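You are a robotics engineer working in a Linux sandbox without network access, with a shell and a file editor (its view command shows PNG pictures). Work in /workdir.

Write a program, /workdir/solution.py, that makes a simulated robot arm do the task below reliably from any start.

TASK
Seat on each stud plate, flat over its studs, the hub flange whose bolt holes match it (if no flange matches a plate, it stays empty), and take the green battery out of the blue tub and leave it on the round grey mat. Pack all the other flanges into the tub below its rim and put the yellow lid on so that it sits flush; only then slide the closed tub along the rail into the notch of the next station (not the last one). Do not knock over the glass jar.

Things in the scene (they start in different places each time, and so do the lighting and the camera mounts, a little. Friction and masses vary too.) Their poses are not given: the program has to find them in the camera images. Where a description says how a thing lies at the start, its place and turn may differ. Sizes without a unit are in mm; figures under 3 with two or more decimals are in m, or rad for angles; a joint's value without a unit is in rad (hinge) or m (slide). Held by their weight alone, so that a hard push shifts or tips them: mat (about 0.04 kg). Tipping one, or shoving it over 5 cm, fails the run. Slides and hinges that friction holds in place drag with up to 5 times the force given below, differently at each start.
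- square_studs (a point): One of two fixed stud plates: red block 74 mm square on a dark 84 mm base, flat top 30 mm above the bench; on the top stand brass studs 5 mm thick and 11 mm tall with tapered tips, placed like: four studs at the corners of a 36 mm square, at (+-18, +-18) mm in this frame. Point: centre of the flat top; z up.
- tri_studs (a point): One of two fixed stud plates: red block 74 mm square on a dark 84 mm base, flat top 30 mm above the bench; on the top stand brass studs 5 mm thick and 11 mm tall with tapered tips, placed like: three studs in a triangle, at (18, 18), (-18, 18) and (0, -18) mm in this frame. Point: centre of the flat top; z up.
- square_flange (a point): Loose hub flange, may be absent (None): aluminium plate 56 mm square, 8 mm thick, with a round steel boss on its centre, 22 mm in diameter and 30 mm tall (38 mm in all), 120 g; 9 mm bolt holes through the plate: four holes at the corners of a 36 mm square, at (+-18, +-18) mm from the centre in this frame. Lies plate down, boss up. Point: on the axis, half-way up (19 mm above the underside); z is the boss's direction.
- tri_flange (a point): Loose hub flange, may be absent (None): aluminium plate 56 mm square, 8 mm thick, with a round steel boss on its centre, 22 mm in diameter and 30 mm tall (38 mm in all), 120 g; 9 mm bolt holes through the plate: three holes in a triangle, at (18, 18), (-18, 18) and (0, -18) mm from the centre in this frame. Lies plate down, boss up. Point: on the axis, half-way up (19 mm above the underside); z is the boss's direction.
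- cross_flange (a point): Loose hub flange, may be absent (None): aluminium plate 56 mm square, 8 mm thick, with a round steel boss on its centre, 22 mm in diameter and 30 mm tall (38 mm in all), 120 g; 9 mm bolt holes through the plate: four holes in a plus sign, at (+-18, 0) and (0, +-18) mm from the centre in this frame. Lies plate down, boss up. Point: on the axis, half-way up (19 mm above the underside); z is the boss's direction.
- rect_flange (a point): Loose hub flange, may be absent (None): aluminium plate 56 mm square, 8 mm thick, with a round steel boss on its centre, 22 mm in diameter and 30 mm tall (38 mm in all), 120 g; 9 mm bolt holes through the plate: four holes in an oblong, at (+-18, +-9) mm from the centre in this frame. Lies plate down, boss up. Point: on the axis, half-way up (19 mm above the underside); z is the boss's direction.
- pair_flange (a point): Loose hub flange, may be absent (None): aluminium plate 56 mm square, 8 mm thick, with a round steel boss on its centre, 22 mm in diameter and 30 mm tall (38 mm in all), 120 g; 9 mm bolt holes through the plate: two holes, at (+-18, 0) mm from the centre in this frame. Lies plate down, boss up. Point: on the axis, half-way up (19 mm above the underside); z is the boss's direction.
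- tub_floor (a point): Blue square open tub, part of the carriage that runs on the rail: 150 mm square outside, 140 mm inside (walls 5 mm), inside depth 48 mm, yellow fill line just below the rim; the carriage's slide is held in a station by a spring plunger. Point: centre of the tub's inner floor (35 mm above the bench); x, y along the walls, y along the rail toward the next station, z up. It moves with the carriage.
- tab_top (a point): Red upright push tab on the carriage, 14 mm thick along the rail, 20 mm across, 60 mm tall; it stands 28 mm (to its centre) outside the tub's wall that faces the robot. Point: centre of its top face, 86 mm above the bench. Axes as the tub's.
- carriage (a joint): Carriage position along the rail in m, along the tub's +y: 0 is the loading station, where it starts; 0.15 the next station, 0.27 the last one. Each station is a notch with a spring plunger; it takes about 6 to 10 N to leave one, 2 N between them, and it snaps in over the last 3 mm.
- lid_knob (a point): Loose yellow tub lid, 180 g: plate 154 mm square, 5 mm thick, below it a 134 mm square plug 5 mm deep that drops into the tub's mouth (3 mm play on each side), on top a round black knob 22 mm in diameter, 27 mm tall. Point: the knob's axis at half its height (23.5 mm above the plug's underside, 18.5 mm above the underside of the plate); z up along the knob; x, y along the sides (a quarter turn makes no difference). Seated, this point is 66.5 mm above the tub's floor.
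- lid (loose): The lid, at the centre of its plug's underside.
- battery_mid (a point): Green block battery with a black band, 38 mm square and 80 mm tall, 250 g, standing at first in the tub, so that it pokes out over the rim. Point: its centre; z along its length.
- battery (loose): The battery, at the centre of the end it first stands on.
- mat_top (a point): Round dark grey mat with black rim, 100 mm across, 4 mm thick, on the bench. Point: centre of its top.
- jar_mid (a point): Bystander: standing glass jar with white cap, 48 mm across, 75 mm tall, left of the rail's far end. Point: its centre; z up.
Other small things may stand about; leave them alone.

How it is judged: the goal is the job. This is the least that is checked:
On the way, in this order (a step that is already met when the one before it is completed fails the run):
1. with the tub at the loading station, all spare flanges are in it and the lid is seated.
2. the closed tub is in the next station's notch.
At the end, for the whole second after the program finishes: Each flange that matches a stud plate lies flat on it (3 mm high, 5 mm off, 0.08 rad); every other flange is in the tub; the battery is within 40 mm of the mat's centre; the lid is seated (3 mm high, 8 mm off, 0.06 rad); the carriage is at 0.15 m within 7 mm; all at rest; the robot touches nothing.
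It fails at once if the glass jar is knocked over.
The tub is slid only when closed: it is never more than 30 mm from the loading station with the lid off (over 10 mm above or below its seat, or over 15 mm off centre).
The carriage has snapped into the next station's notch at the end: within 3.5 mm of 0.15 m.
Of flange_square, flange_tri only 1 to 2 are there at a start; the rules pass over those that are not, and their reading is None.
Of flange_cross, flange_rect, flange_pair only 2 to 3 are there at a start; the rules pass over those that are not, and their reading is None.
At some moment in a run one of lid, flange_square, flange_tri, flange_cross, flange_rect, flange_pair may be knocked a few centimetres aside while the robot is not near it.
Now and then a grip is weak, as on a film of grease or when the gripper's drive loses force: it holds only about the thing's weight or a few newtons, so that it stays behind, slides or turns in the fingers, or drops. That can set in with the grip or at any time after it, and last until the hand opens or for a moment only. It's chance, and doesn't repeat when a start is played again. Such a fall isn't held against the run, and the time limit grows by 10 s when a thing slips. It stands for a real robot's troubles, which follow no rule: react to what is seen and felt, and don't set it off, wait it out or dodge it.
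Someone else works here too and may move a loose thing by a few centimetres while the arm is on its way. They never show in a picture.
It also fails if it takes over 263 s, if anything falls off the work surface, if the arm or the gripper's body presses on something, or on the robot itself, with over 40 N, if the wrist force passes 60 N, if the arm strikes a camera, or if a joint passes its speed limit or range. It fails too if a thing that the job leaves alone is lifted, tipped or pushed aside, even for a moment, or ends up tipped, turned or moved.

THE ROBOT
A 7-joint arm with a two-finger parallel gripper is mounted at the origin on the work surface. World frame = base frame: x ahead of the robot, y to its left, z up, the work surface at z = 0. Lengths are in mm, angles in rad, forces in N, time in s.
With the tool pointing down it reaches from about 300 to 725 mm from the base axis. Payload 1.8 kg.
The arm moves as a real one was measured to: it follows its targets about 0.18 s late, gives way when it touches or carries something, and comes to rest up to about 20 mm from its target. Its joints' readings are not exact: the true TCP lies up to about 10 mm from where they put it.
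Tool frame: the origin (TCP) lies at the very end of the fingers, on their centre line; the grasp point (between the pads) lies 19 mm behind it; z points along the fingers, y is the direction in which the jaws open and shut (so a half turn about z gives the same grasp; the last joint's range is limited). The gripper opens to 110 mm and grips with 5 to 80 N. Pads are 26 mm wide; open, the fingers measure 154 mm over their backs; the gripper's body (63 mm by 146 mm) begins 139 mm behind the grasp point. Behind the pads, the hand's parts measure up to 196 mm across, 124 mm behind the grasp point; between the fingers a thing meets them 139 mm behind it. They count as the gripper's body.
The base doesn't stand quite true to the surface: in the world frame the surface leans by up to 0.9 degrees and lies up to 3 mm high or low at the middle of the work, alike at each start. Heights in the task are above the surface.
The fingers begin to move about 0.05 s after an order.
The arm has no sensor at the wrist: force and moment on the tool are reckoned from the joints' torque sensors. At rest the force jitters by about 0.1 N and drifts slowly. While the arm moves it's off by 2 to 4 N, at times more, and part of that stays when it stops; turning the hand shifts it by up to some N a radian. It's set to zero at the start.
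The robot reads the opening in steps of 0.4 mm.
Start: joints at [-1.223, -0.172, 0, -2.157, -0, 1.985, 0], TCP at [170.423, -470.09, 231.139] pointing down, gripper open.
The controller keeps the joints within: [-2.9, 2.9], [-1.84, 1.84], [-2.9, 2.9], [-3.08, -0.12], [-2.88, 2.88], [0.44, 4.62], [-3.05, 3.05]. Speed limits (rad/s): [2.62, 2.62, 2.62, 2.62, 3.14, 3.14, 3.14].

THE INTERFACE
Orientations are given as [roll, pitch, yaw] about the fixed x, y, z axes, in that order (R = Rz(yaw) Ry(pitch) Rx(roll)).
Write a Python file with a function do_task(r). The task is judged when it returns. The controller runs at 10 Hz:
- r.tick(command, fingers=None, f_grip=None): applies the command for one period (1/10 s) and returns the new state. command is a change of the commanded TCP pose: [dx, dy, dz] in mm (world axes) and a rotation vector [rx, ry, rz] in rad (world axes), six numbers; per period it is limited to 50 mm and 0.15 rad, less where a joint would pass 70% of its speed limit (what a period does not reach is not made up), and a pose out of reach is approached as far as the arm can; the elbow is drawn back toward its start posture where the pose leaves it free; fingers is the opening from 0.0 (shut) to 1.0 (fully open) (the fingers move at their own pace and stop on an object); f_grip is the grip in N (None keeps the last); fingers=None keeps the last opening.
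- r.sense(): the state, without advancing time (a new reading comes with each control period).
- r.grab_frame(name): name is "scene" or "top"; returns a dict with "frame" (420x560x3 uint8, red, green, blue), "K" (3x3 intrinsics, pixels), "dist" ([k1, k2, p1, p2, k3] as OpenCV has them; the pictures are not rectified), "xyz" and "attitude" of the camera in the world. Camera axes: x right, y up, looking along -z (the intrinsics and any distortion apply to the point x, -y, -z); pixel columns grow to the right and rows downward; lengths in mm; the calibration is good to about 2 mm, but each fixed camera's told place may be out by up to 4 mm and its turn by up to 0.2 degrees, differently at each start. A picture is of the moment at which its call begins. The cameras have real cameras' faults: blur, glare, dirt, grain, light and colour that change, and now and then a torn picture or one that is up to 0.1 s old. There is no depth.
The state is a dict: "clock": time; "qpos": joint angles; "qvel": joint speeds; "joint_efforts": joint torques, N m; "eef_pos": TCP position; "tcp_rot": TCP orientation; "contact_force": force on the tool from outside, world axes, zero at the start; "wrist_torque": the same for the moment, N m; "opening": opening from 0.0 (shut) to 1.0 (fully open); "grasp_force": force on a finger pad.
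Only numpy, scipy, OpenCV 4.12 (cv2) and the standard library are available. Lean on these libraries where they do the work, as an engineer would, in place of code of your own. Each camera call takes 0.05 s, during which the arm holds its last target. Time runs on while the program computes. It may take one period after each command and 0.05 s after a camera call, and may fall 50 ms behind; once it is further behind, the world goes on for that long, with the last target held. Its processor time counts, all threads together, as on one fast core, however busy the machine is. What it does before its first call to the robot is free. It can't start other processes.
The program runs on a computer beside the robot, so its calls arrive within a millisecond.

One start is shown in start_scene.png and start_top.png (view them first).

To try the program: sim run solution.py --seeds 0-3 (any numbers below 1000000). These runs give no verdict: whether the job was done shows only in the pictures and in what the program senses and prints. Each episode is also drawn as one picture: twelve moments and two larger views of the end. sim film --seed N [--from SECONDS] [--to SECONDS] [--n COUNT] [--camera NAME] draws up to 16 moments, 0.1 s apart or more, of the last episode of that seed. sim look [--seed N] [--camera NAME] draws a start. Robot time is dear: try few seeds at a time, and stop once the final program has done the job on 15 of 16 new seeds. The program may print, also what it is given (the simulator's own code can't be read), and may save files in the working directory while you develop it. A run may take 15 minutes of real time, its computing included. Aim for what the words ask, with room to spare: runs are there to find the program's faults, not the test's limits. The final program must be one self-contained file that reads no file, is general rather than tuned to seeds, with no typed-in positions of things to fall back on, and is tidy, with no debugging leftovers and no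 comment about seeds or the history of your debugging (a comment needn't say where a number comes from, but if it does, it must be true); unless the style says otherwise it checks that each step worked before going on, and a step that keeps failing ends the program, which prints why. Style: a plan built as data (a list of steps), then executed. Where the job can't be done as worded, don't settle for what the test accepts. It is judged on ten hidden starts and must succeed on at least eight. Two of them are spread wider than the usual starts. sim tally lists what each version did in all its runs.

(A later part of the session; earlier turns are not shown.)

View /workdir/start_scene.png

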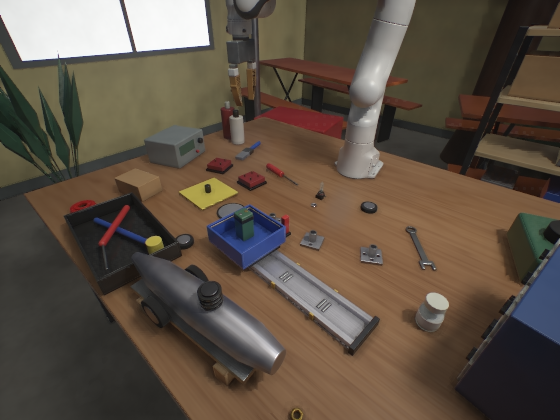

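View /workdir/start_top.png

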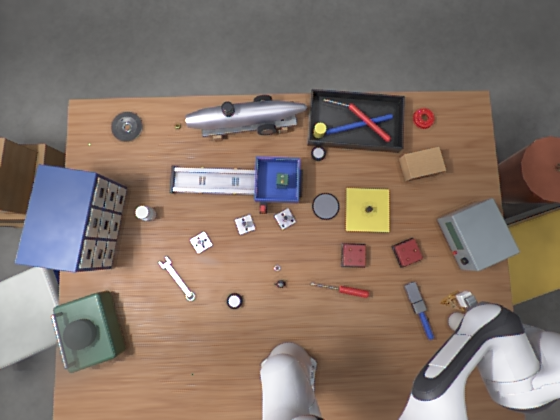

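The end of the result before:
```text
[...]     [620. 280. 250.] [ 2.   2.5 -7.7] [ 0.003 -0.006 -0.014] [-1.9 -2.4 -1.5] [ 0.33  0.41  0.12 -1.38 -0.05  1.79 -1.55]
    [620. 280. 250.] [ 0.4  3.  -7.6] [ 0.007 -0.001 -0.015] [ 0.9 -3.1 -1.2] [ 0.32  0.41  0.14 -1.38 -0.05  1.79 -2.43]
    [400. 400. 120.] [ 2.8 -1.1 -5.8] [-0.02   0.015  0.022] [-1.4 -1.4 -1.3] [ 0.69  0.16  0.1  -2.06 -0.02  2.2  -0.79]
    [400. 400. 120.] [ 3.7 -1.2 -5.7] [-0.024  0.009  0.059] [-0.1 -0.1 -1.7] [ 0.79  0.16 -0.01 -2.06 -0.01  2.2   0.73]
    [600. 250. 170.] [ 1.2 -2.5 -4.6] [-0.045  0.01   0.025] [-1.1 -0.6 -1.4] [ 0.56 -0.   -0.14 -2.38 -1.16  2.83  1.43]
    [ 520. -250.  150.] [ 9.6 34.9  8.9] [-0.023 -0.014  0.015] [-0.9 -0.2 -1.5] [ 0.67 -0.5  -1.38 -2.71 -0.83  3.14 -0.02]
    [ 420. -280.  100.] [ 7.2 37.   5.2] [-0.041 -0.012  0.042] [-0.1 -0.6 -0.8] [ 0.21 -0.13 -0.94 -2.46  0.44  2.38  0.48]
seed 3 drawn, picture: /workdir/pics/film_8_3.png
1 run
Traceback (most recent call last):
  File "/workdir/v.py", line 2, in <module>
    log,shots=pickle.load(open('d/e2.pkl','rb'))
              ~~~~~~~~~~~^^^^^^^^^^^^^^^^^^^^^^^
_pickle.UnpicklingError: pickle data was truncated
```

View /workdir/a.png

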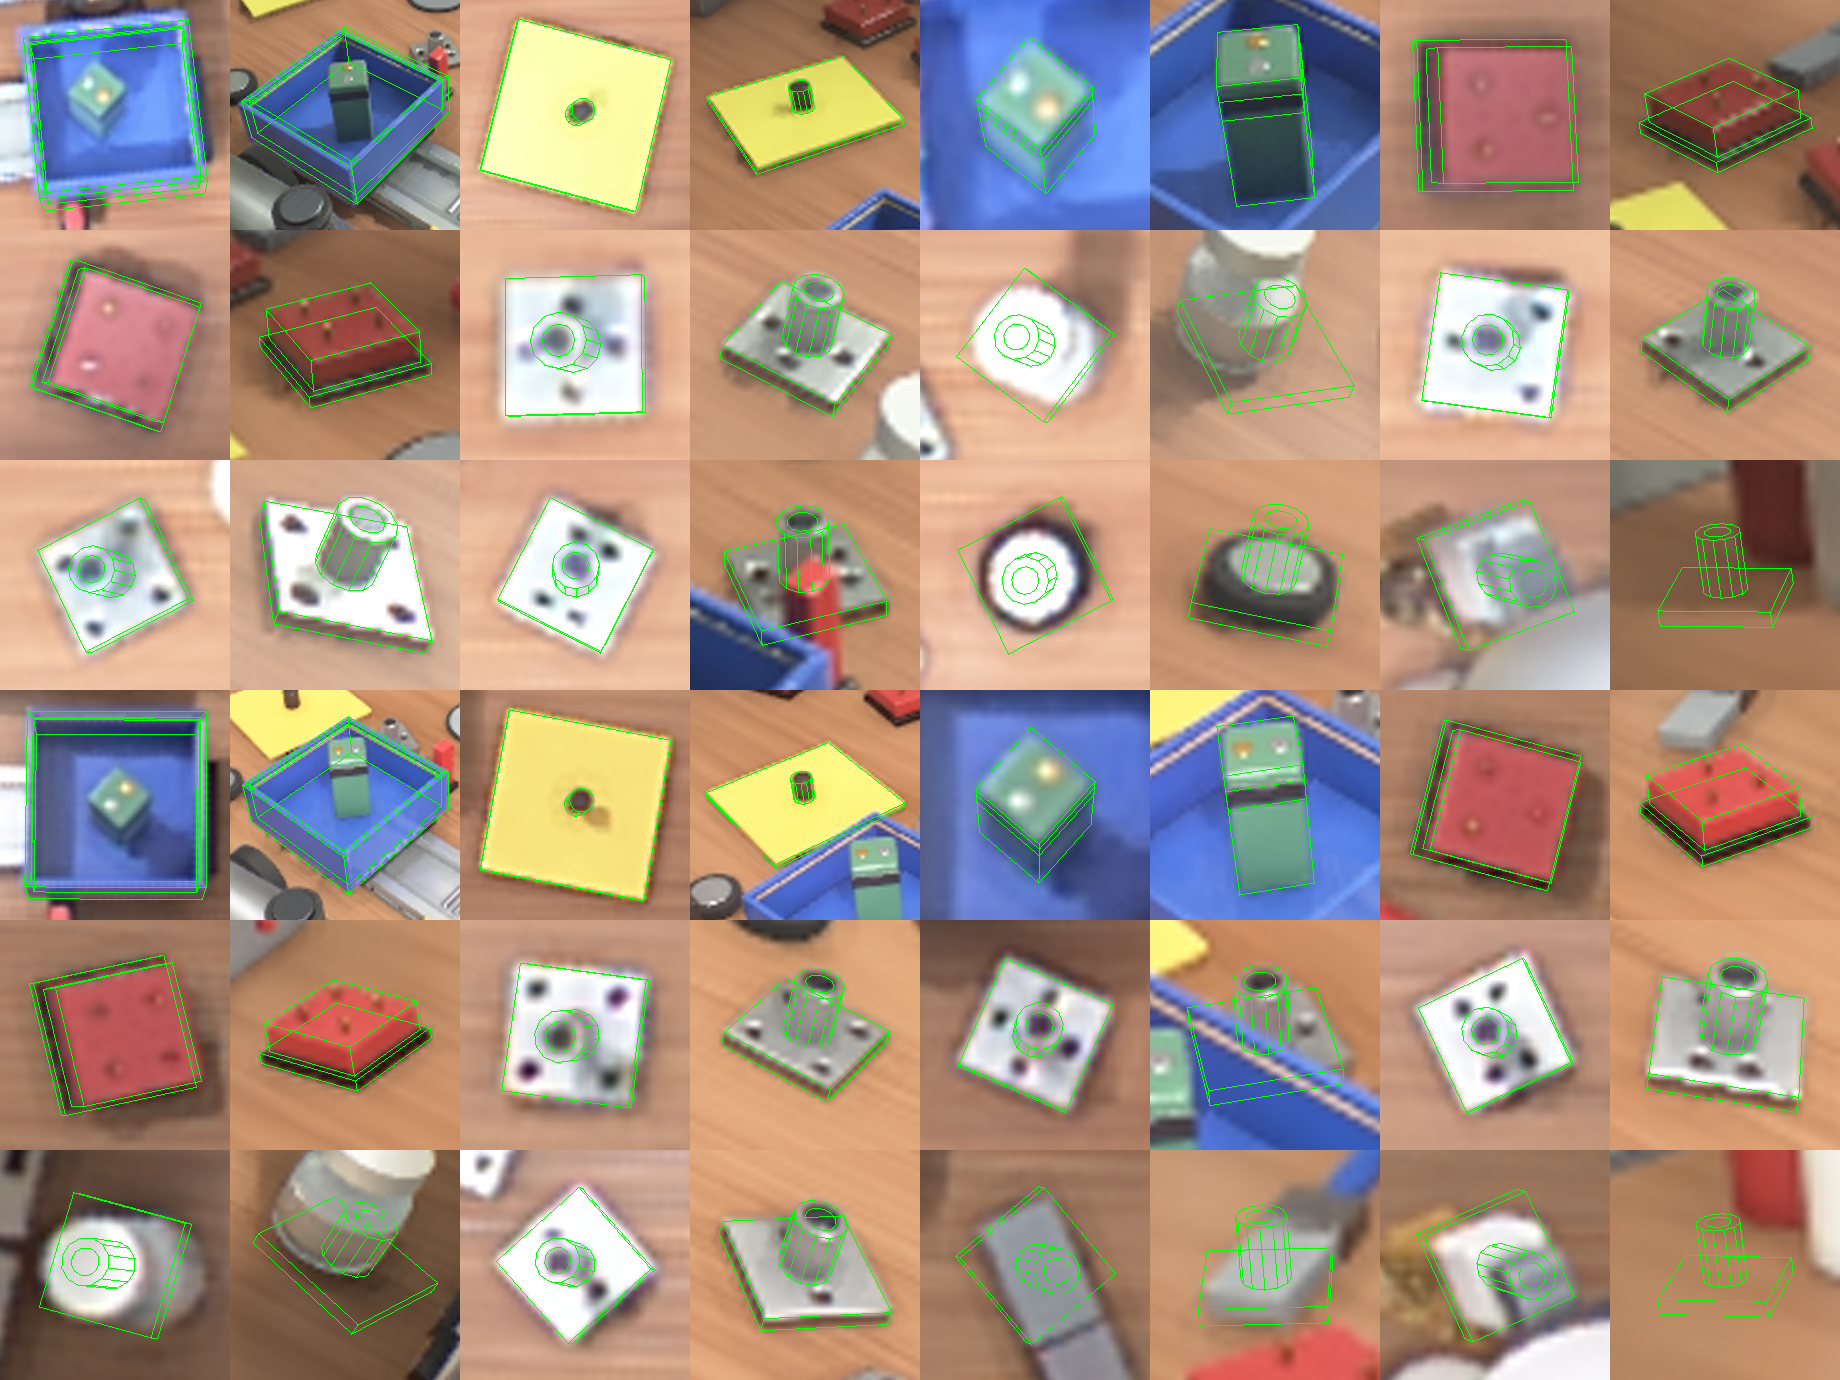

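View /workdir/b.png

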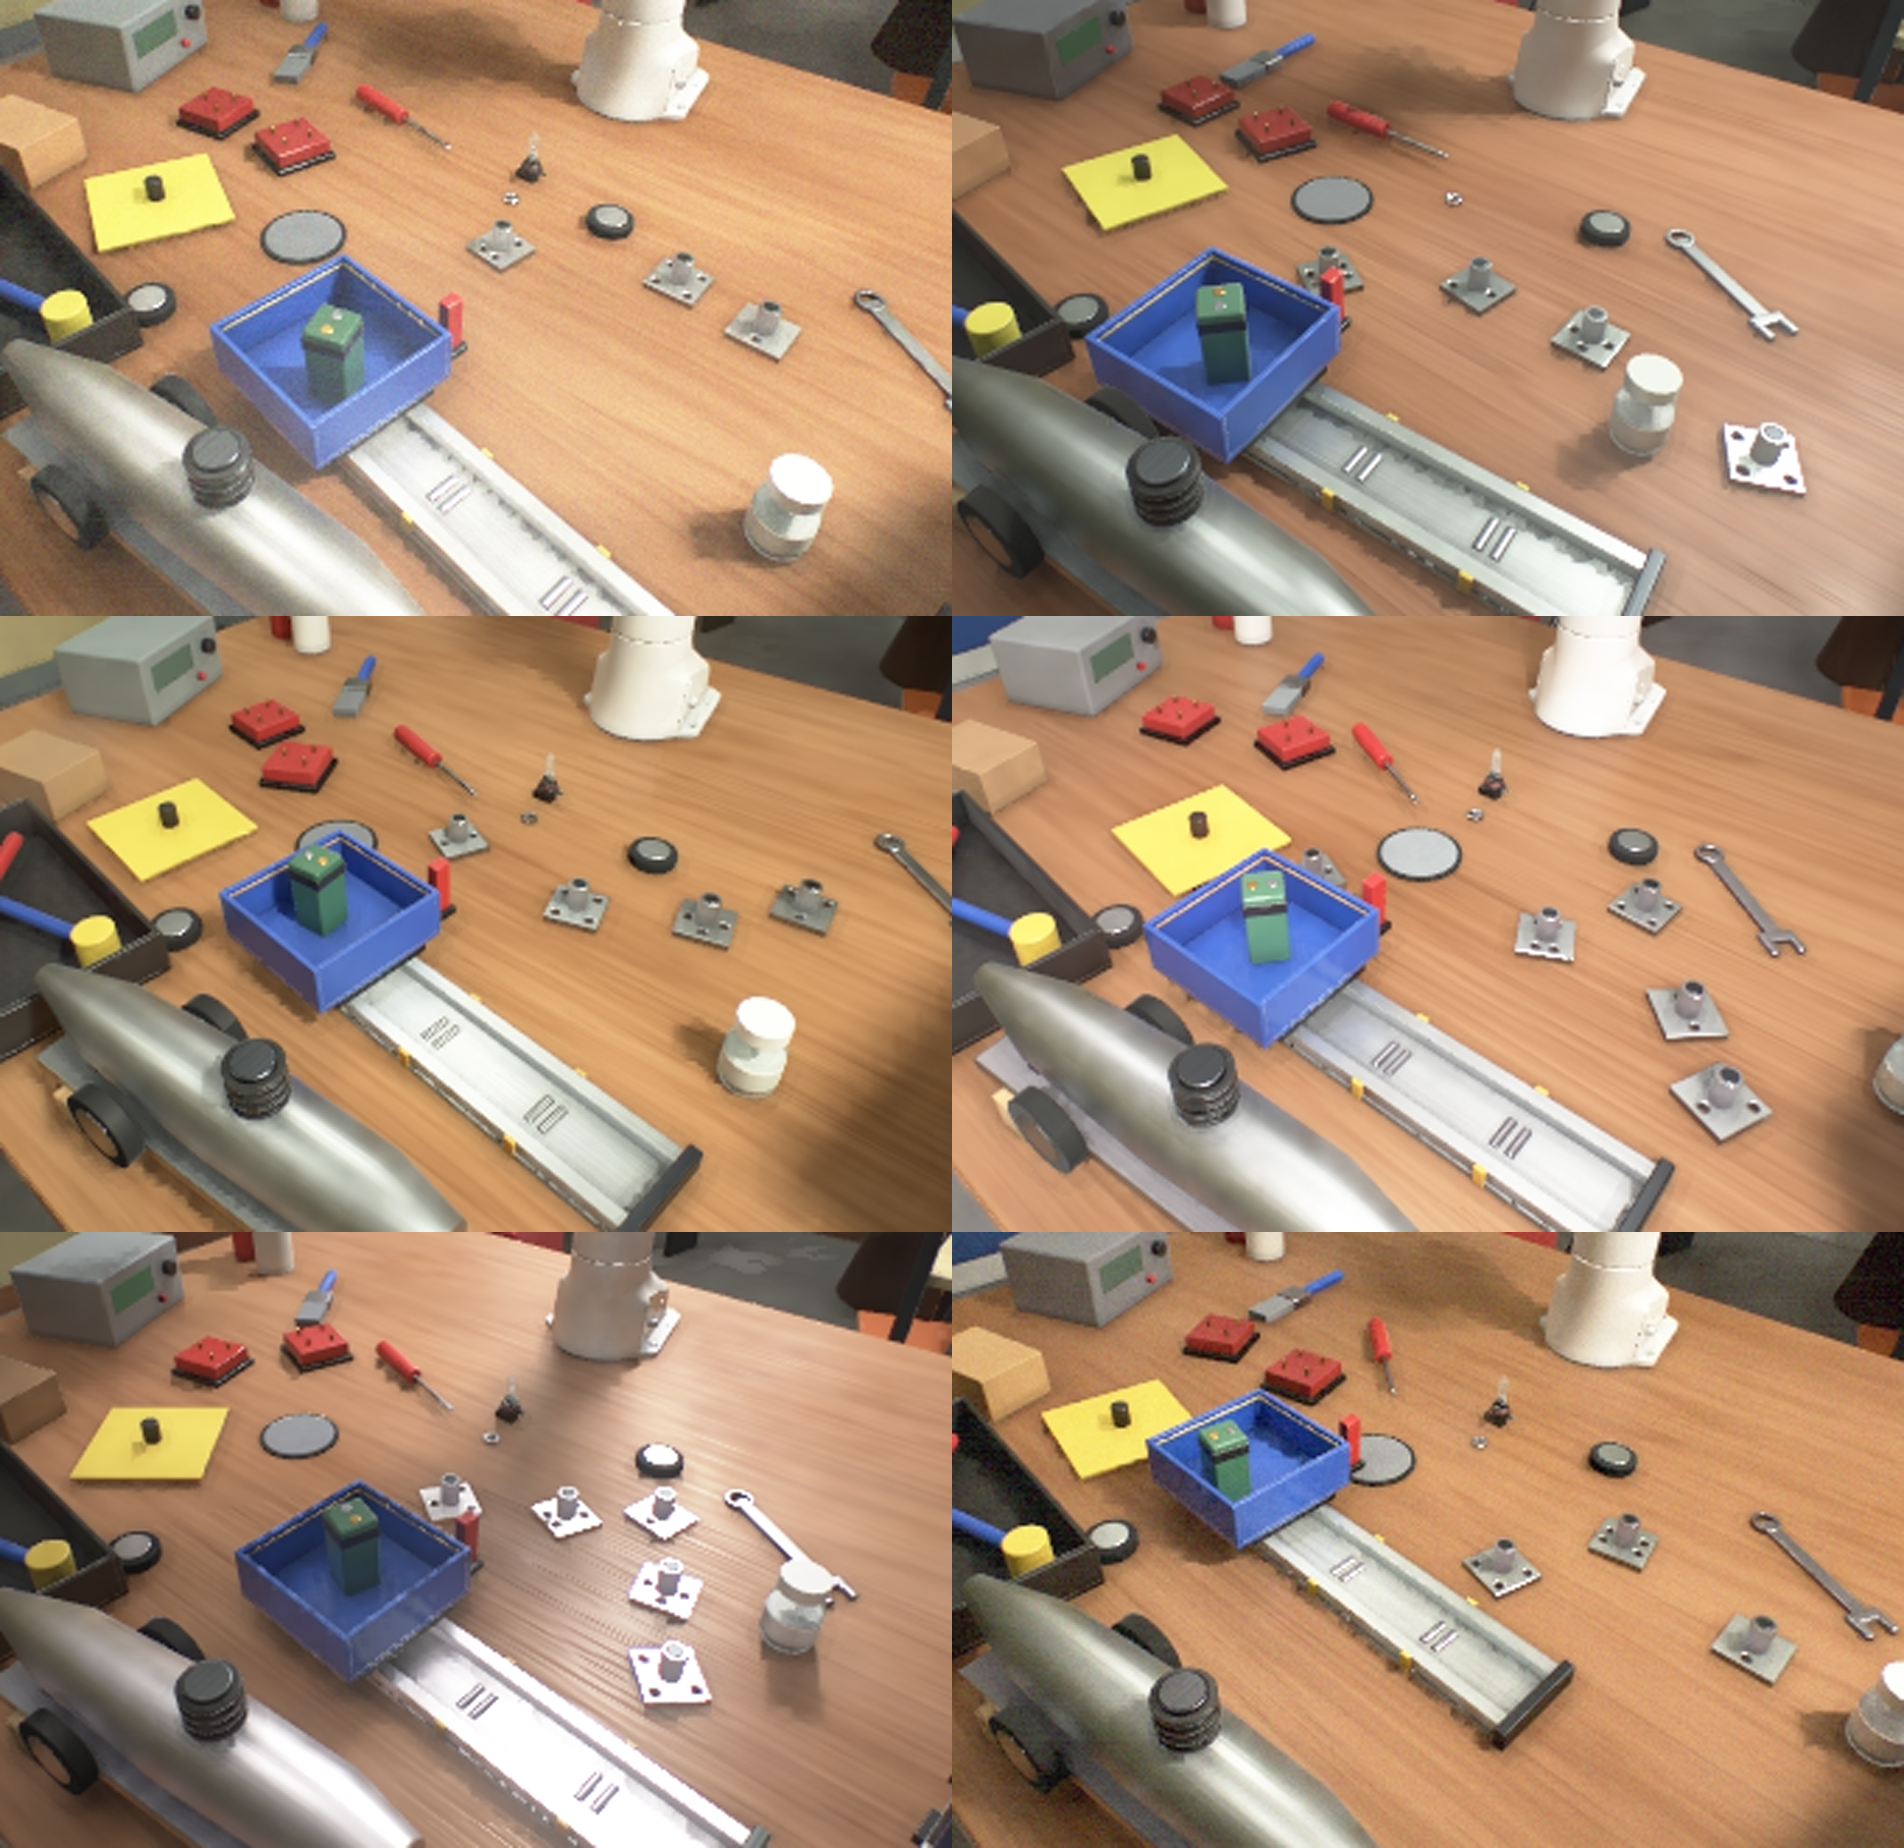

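```bash
cd /workdir; ls -l d/e2.pkl; python3 - <<'E'
s=open('e2.py').read()
s=s.replace("def shot(): shots.append((s,{c:[r.grab_frame(c) for i in range(3)] for c in('top','scene')}))","""def med(c):
        F=[r.grab_frame(c) for i in range(3)];a,b,d=[f['frame'] for f in F];F[0]['frame']=np.maximum(np.minimum(a,b),np.minimum(np.maximum(a,b),d));return F[:1]
    def shot(): shots.append((s,{c:med(c) for c in('top','scene')}))
    def rad(b,R,z,t,dy,n): go([R*np.cos(b),R*np.sin(b),z],b+dy,n,1.,tilt=(t*np.sin(b),-t*np.cos(b),0)); shot()""")
i=s.index("    go([600,250,170]");j=s.index("    pickle.dump")
s=s[:i]+"    rad(.6,640,150,.7,0,15); rad(0,640,200,.7,0,15); rad(-.6,640,130,.7,0,15); rad(-.6,560,100,.45,0,10)\n"+s[j:]
open('e2.py','w').write(s)
E
sim run e2.py --seeds 3 | tail -8; sed -i 's/(0,11,12,13,14,15)/(0,11,13,14,15,16)/' v.py; python3 v.py
```

```text
-rw-r--r-- 1 agent agent 67108864 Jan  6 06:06 d/e2.pkl
    [400. 400. 120.] [ 2.8 -1.1 -5.8] [-0.02   0.015  0.022] [-1.4 -1.4 -1.3] [ 0.69  0.16  0.1  -2.06 -0.02  2.2  -0.79]
    [400. 400. 120.] [ 3.7 -1.2 -5.7] [-0.024  0.009  0.059] [-0.1 -0.1 -1.7] [ 0.79  0.16 -0.01 -2.06 -0.01  2.2   0.73]
    [528.2 361.4 150. ] [-4.2 -7.3 -3.9] [-0.042 -0.004  0.019] [-1.7 -1.  -1.3] [ 0.6   0.01 -0.18 -2.52 -1.01  3.25  0.83]
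    [640.   0. 200.] [-1.4  4.5 -0.8] [-0.009 -0.006  0.02 ] [-1.2 -1.3 -1.7] [ 0.37 -0.13 -0.44 -2.58 -0.45  3.16  0.34]
    [ 528.2 -361.4  130. ] [11.5 49.5  5.1] [-0.002  0.032  0.094] [-0.6 -0.6 -2. ] [-1.17 -0.01  0.66 -2.65  0.02  3.32 -0.04]
    [ 462.2 -316.2  100. ] [34.6 32.  12.1] [-0.039 -0.044  0.095] [-1.2 -1.1 -1.8] [-0.38 -0.1  -0.16 -2.68 -0.11  3.09  0.07]
seed 3 drawn, picture: /workdir/pics/film_9_3.png
1 run
55.013936651583705 [ 443.98894564   -1.77182284 -329.56076038]
110.02787330316741 [ 443.41582531   -1.42090093 -330.17458335]
55.013936651583705 [  18.16207465 -446.03583973 -327.65678788]
55.013936651583705 [   2.09516452  443.27489799 -330.78282163]
```

View /workdir/a.png

View /workdir/b.png

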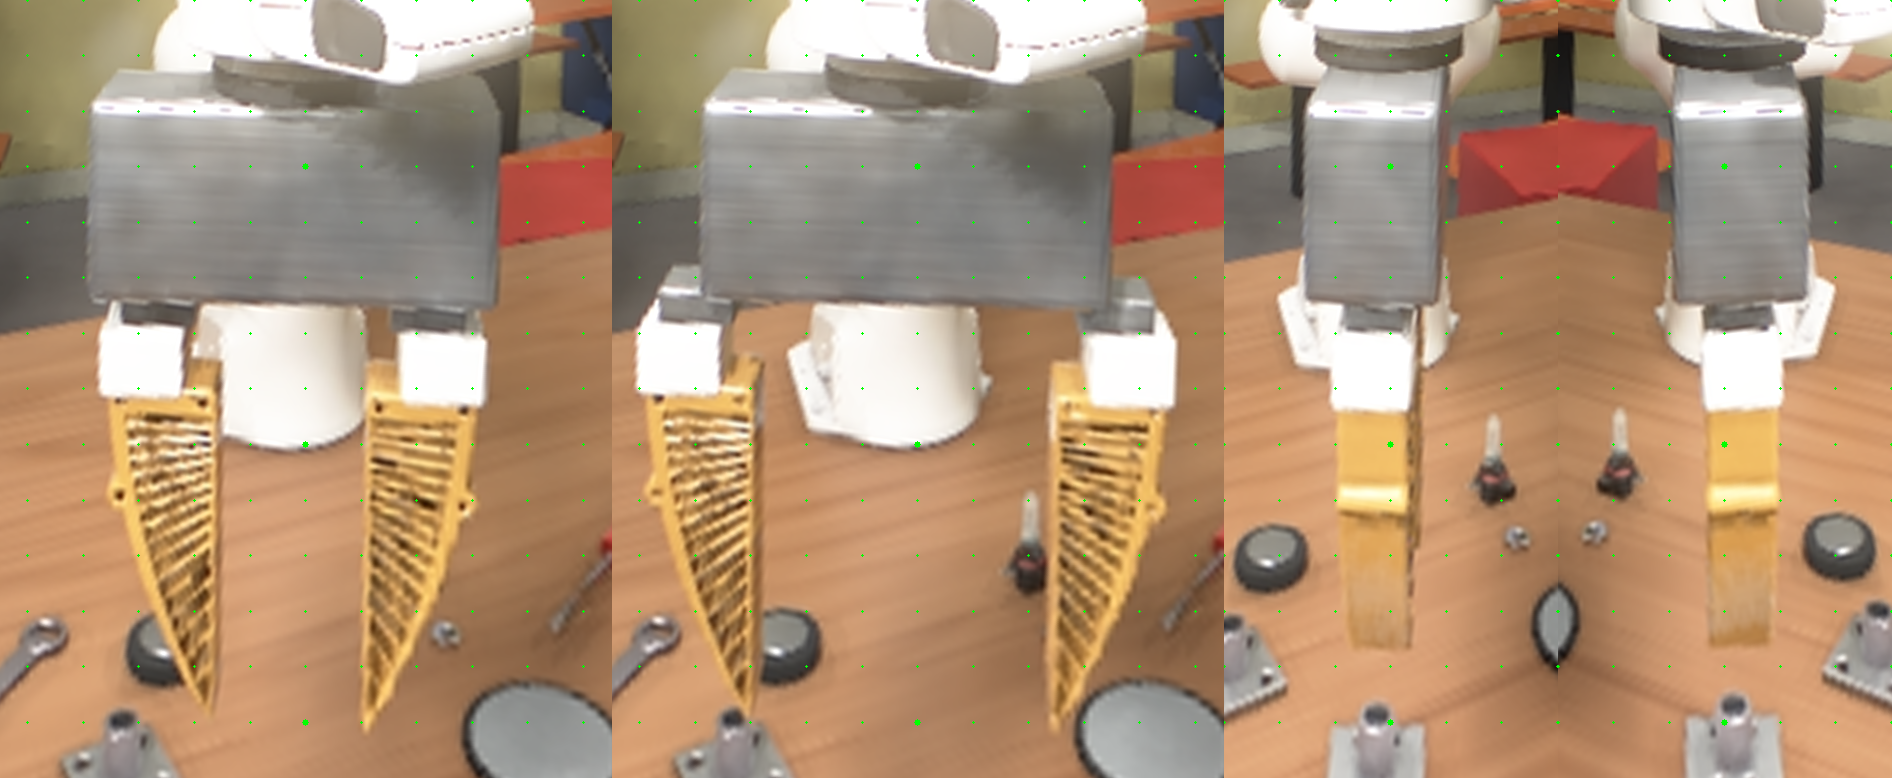

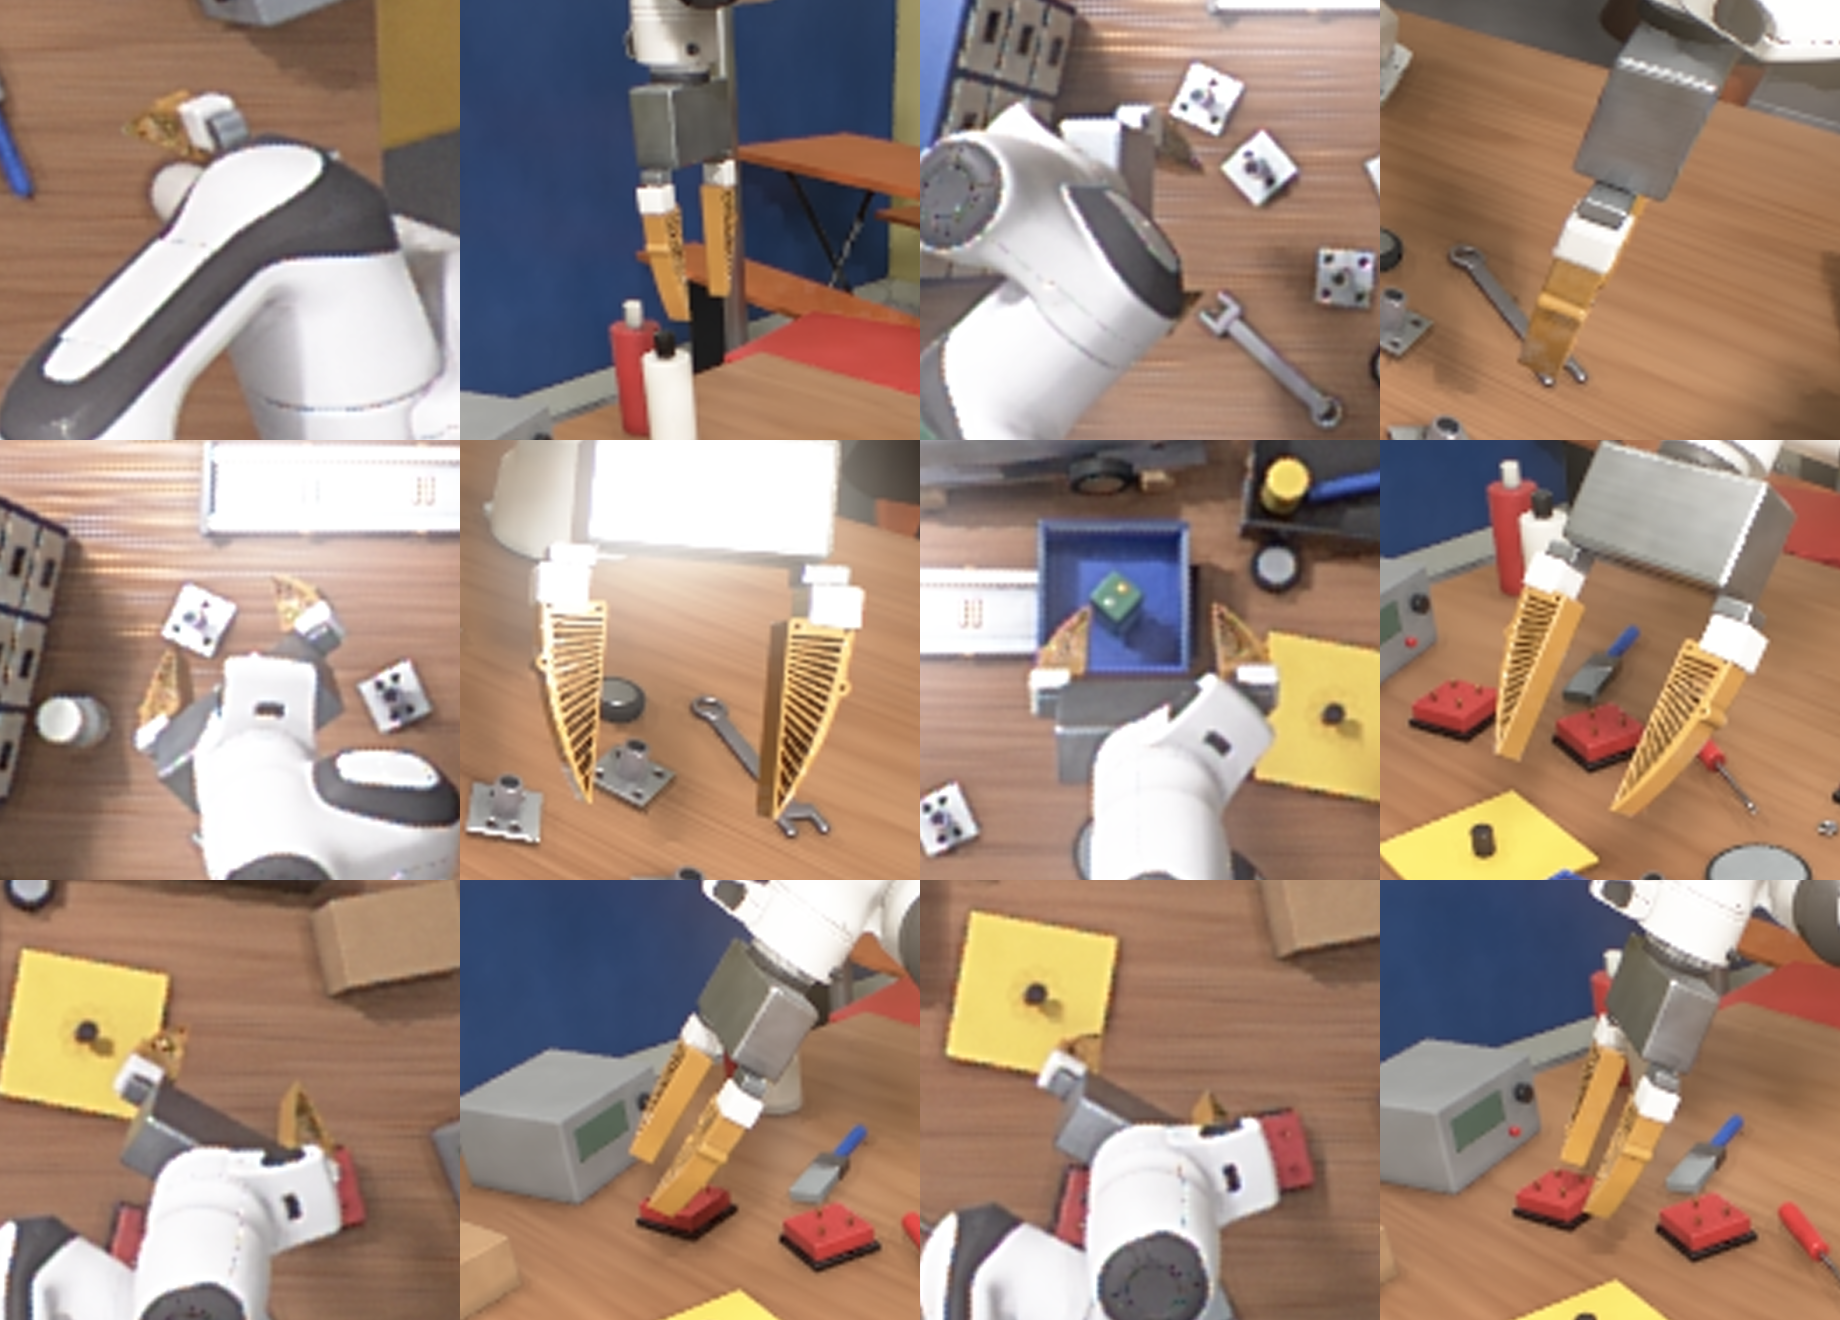

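```bash
cd /workdir; cat > cap.py <<'E'
import pickle
def do_task(r):
    out={'top':[], 'scene':[]}
    for i in range(5):
        for c in out: out[c].append(r.grab_frame(c))
    n='cap_%.3f.pkl'%out['top'][0]['xyz'][0]; print(n)
    pickle.dump(out,open('d/'+n,'wb'))
E
sim run cap.py --seeds 6-21 > o.txt; python3 - <<'E'
import re,os
for s,n in re.findall(r'seed (\d+): ran.*?(cap_\S+pkl)',open('o.txt').read(),re.S): os.rename('d/'+n,f'd/s{s}.pkl')
E
ls d; cat > v.py <<'E'
from geo import *
T=[]
for s in range(6,22):
    d=pickle.load(open(f'd/s{s}.pkl','rb'))
    m=np.median([f['frame'] for f in d['top']],0).astype(np.uint8)
    T.append(ortho(Cam(d['top'][0]),m,8,y0=-600,y1=650,st=2))
T+=[T[0]*0]*2
cv2.imwrite('a.png',np.vstack([np.hstack(T[i:i+3]) for i in range(0,18,3)])[...,::-1])
E
python3 v.py
```

View /workdir/a.png

```text
e1.pkl
e2.pkl
s0.pkl
s1.pkl
s10.pkl
s11.pkl
s12.pkl
s13.pkl
s14.pkl
s15.pkl
s16.pkl
s17.pkl
s18.pkl
s19.pkl
s2.pkl
s20.pkl
s21.pkl
s3.pkl
s4.pkl
s5.pkl
s6.pkl
s7.pkl
s8.pkl
s9.pkl
```

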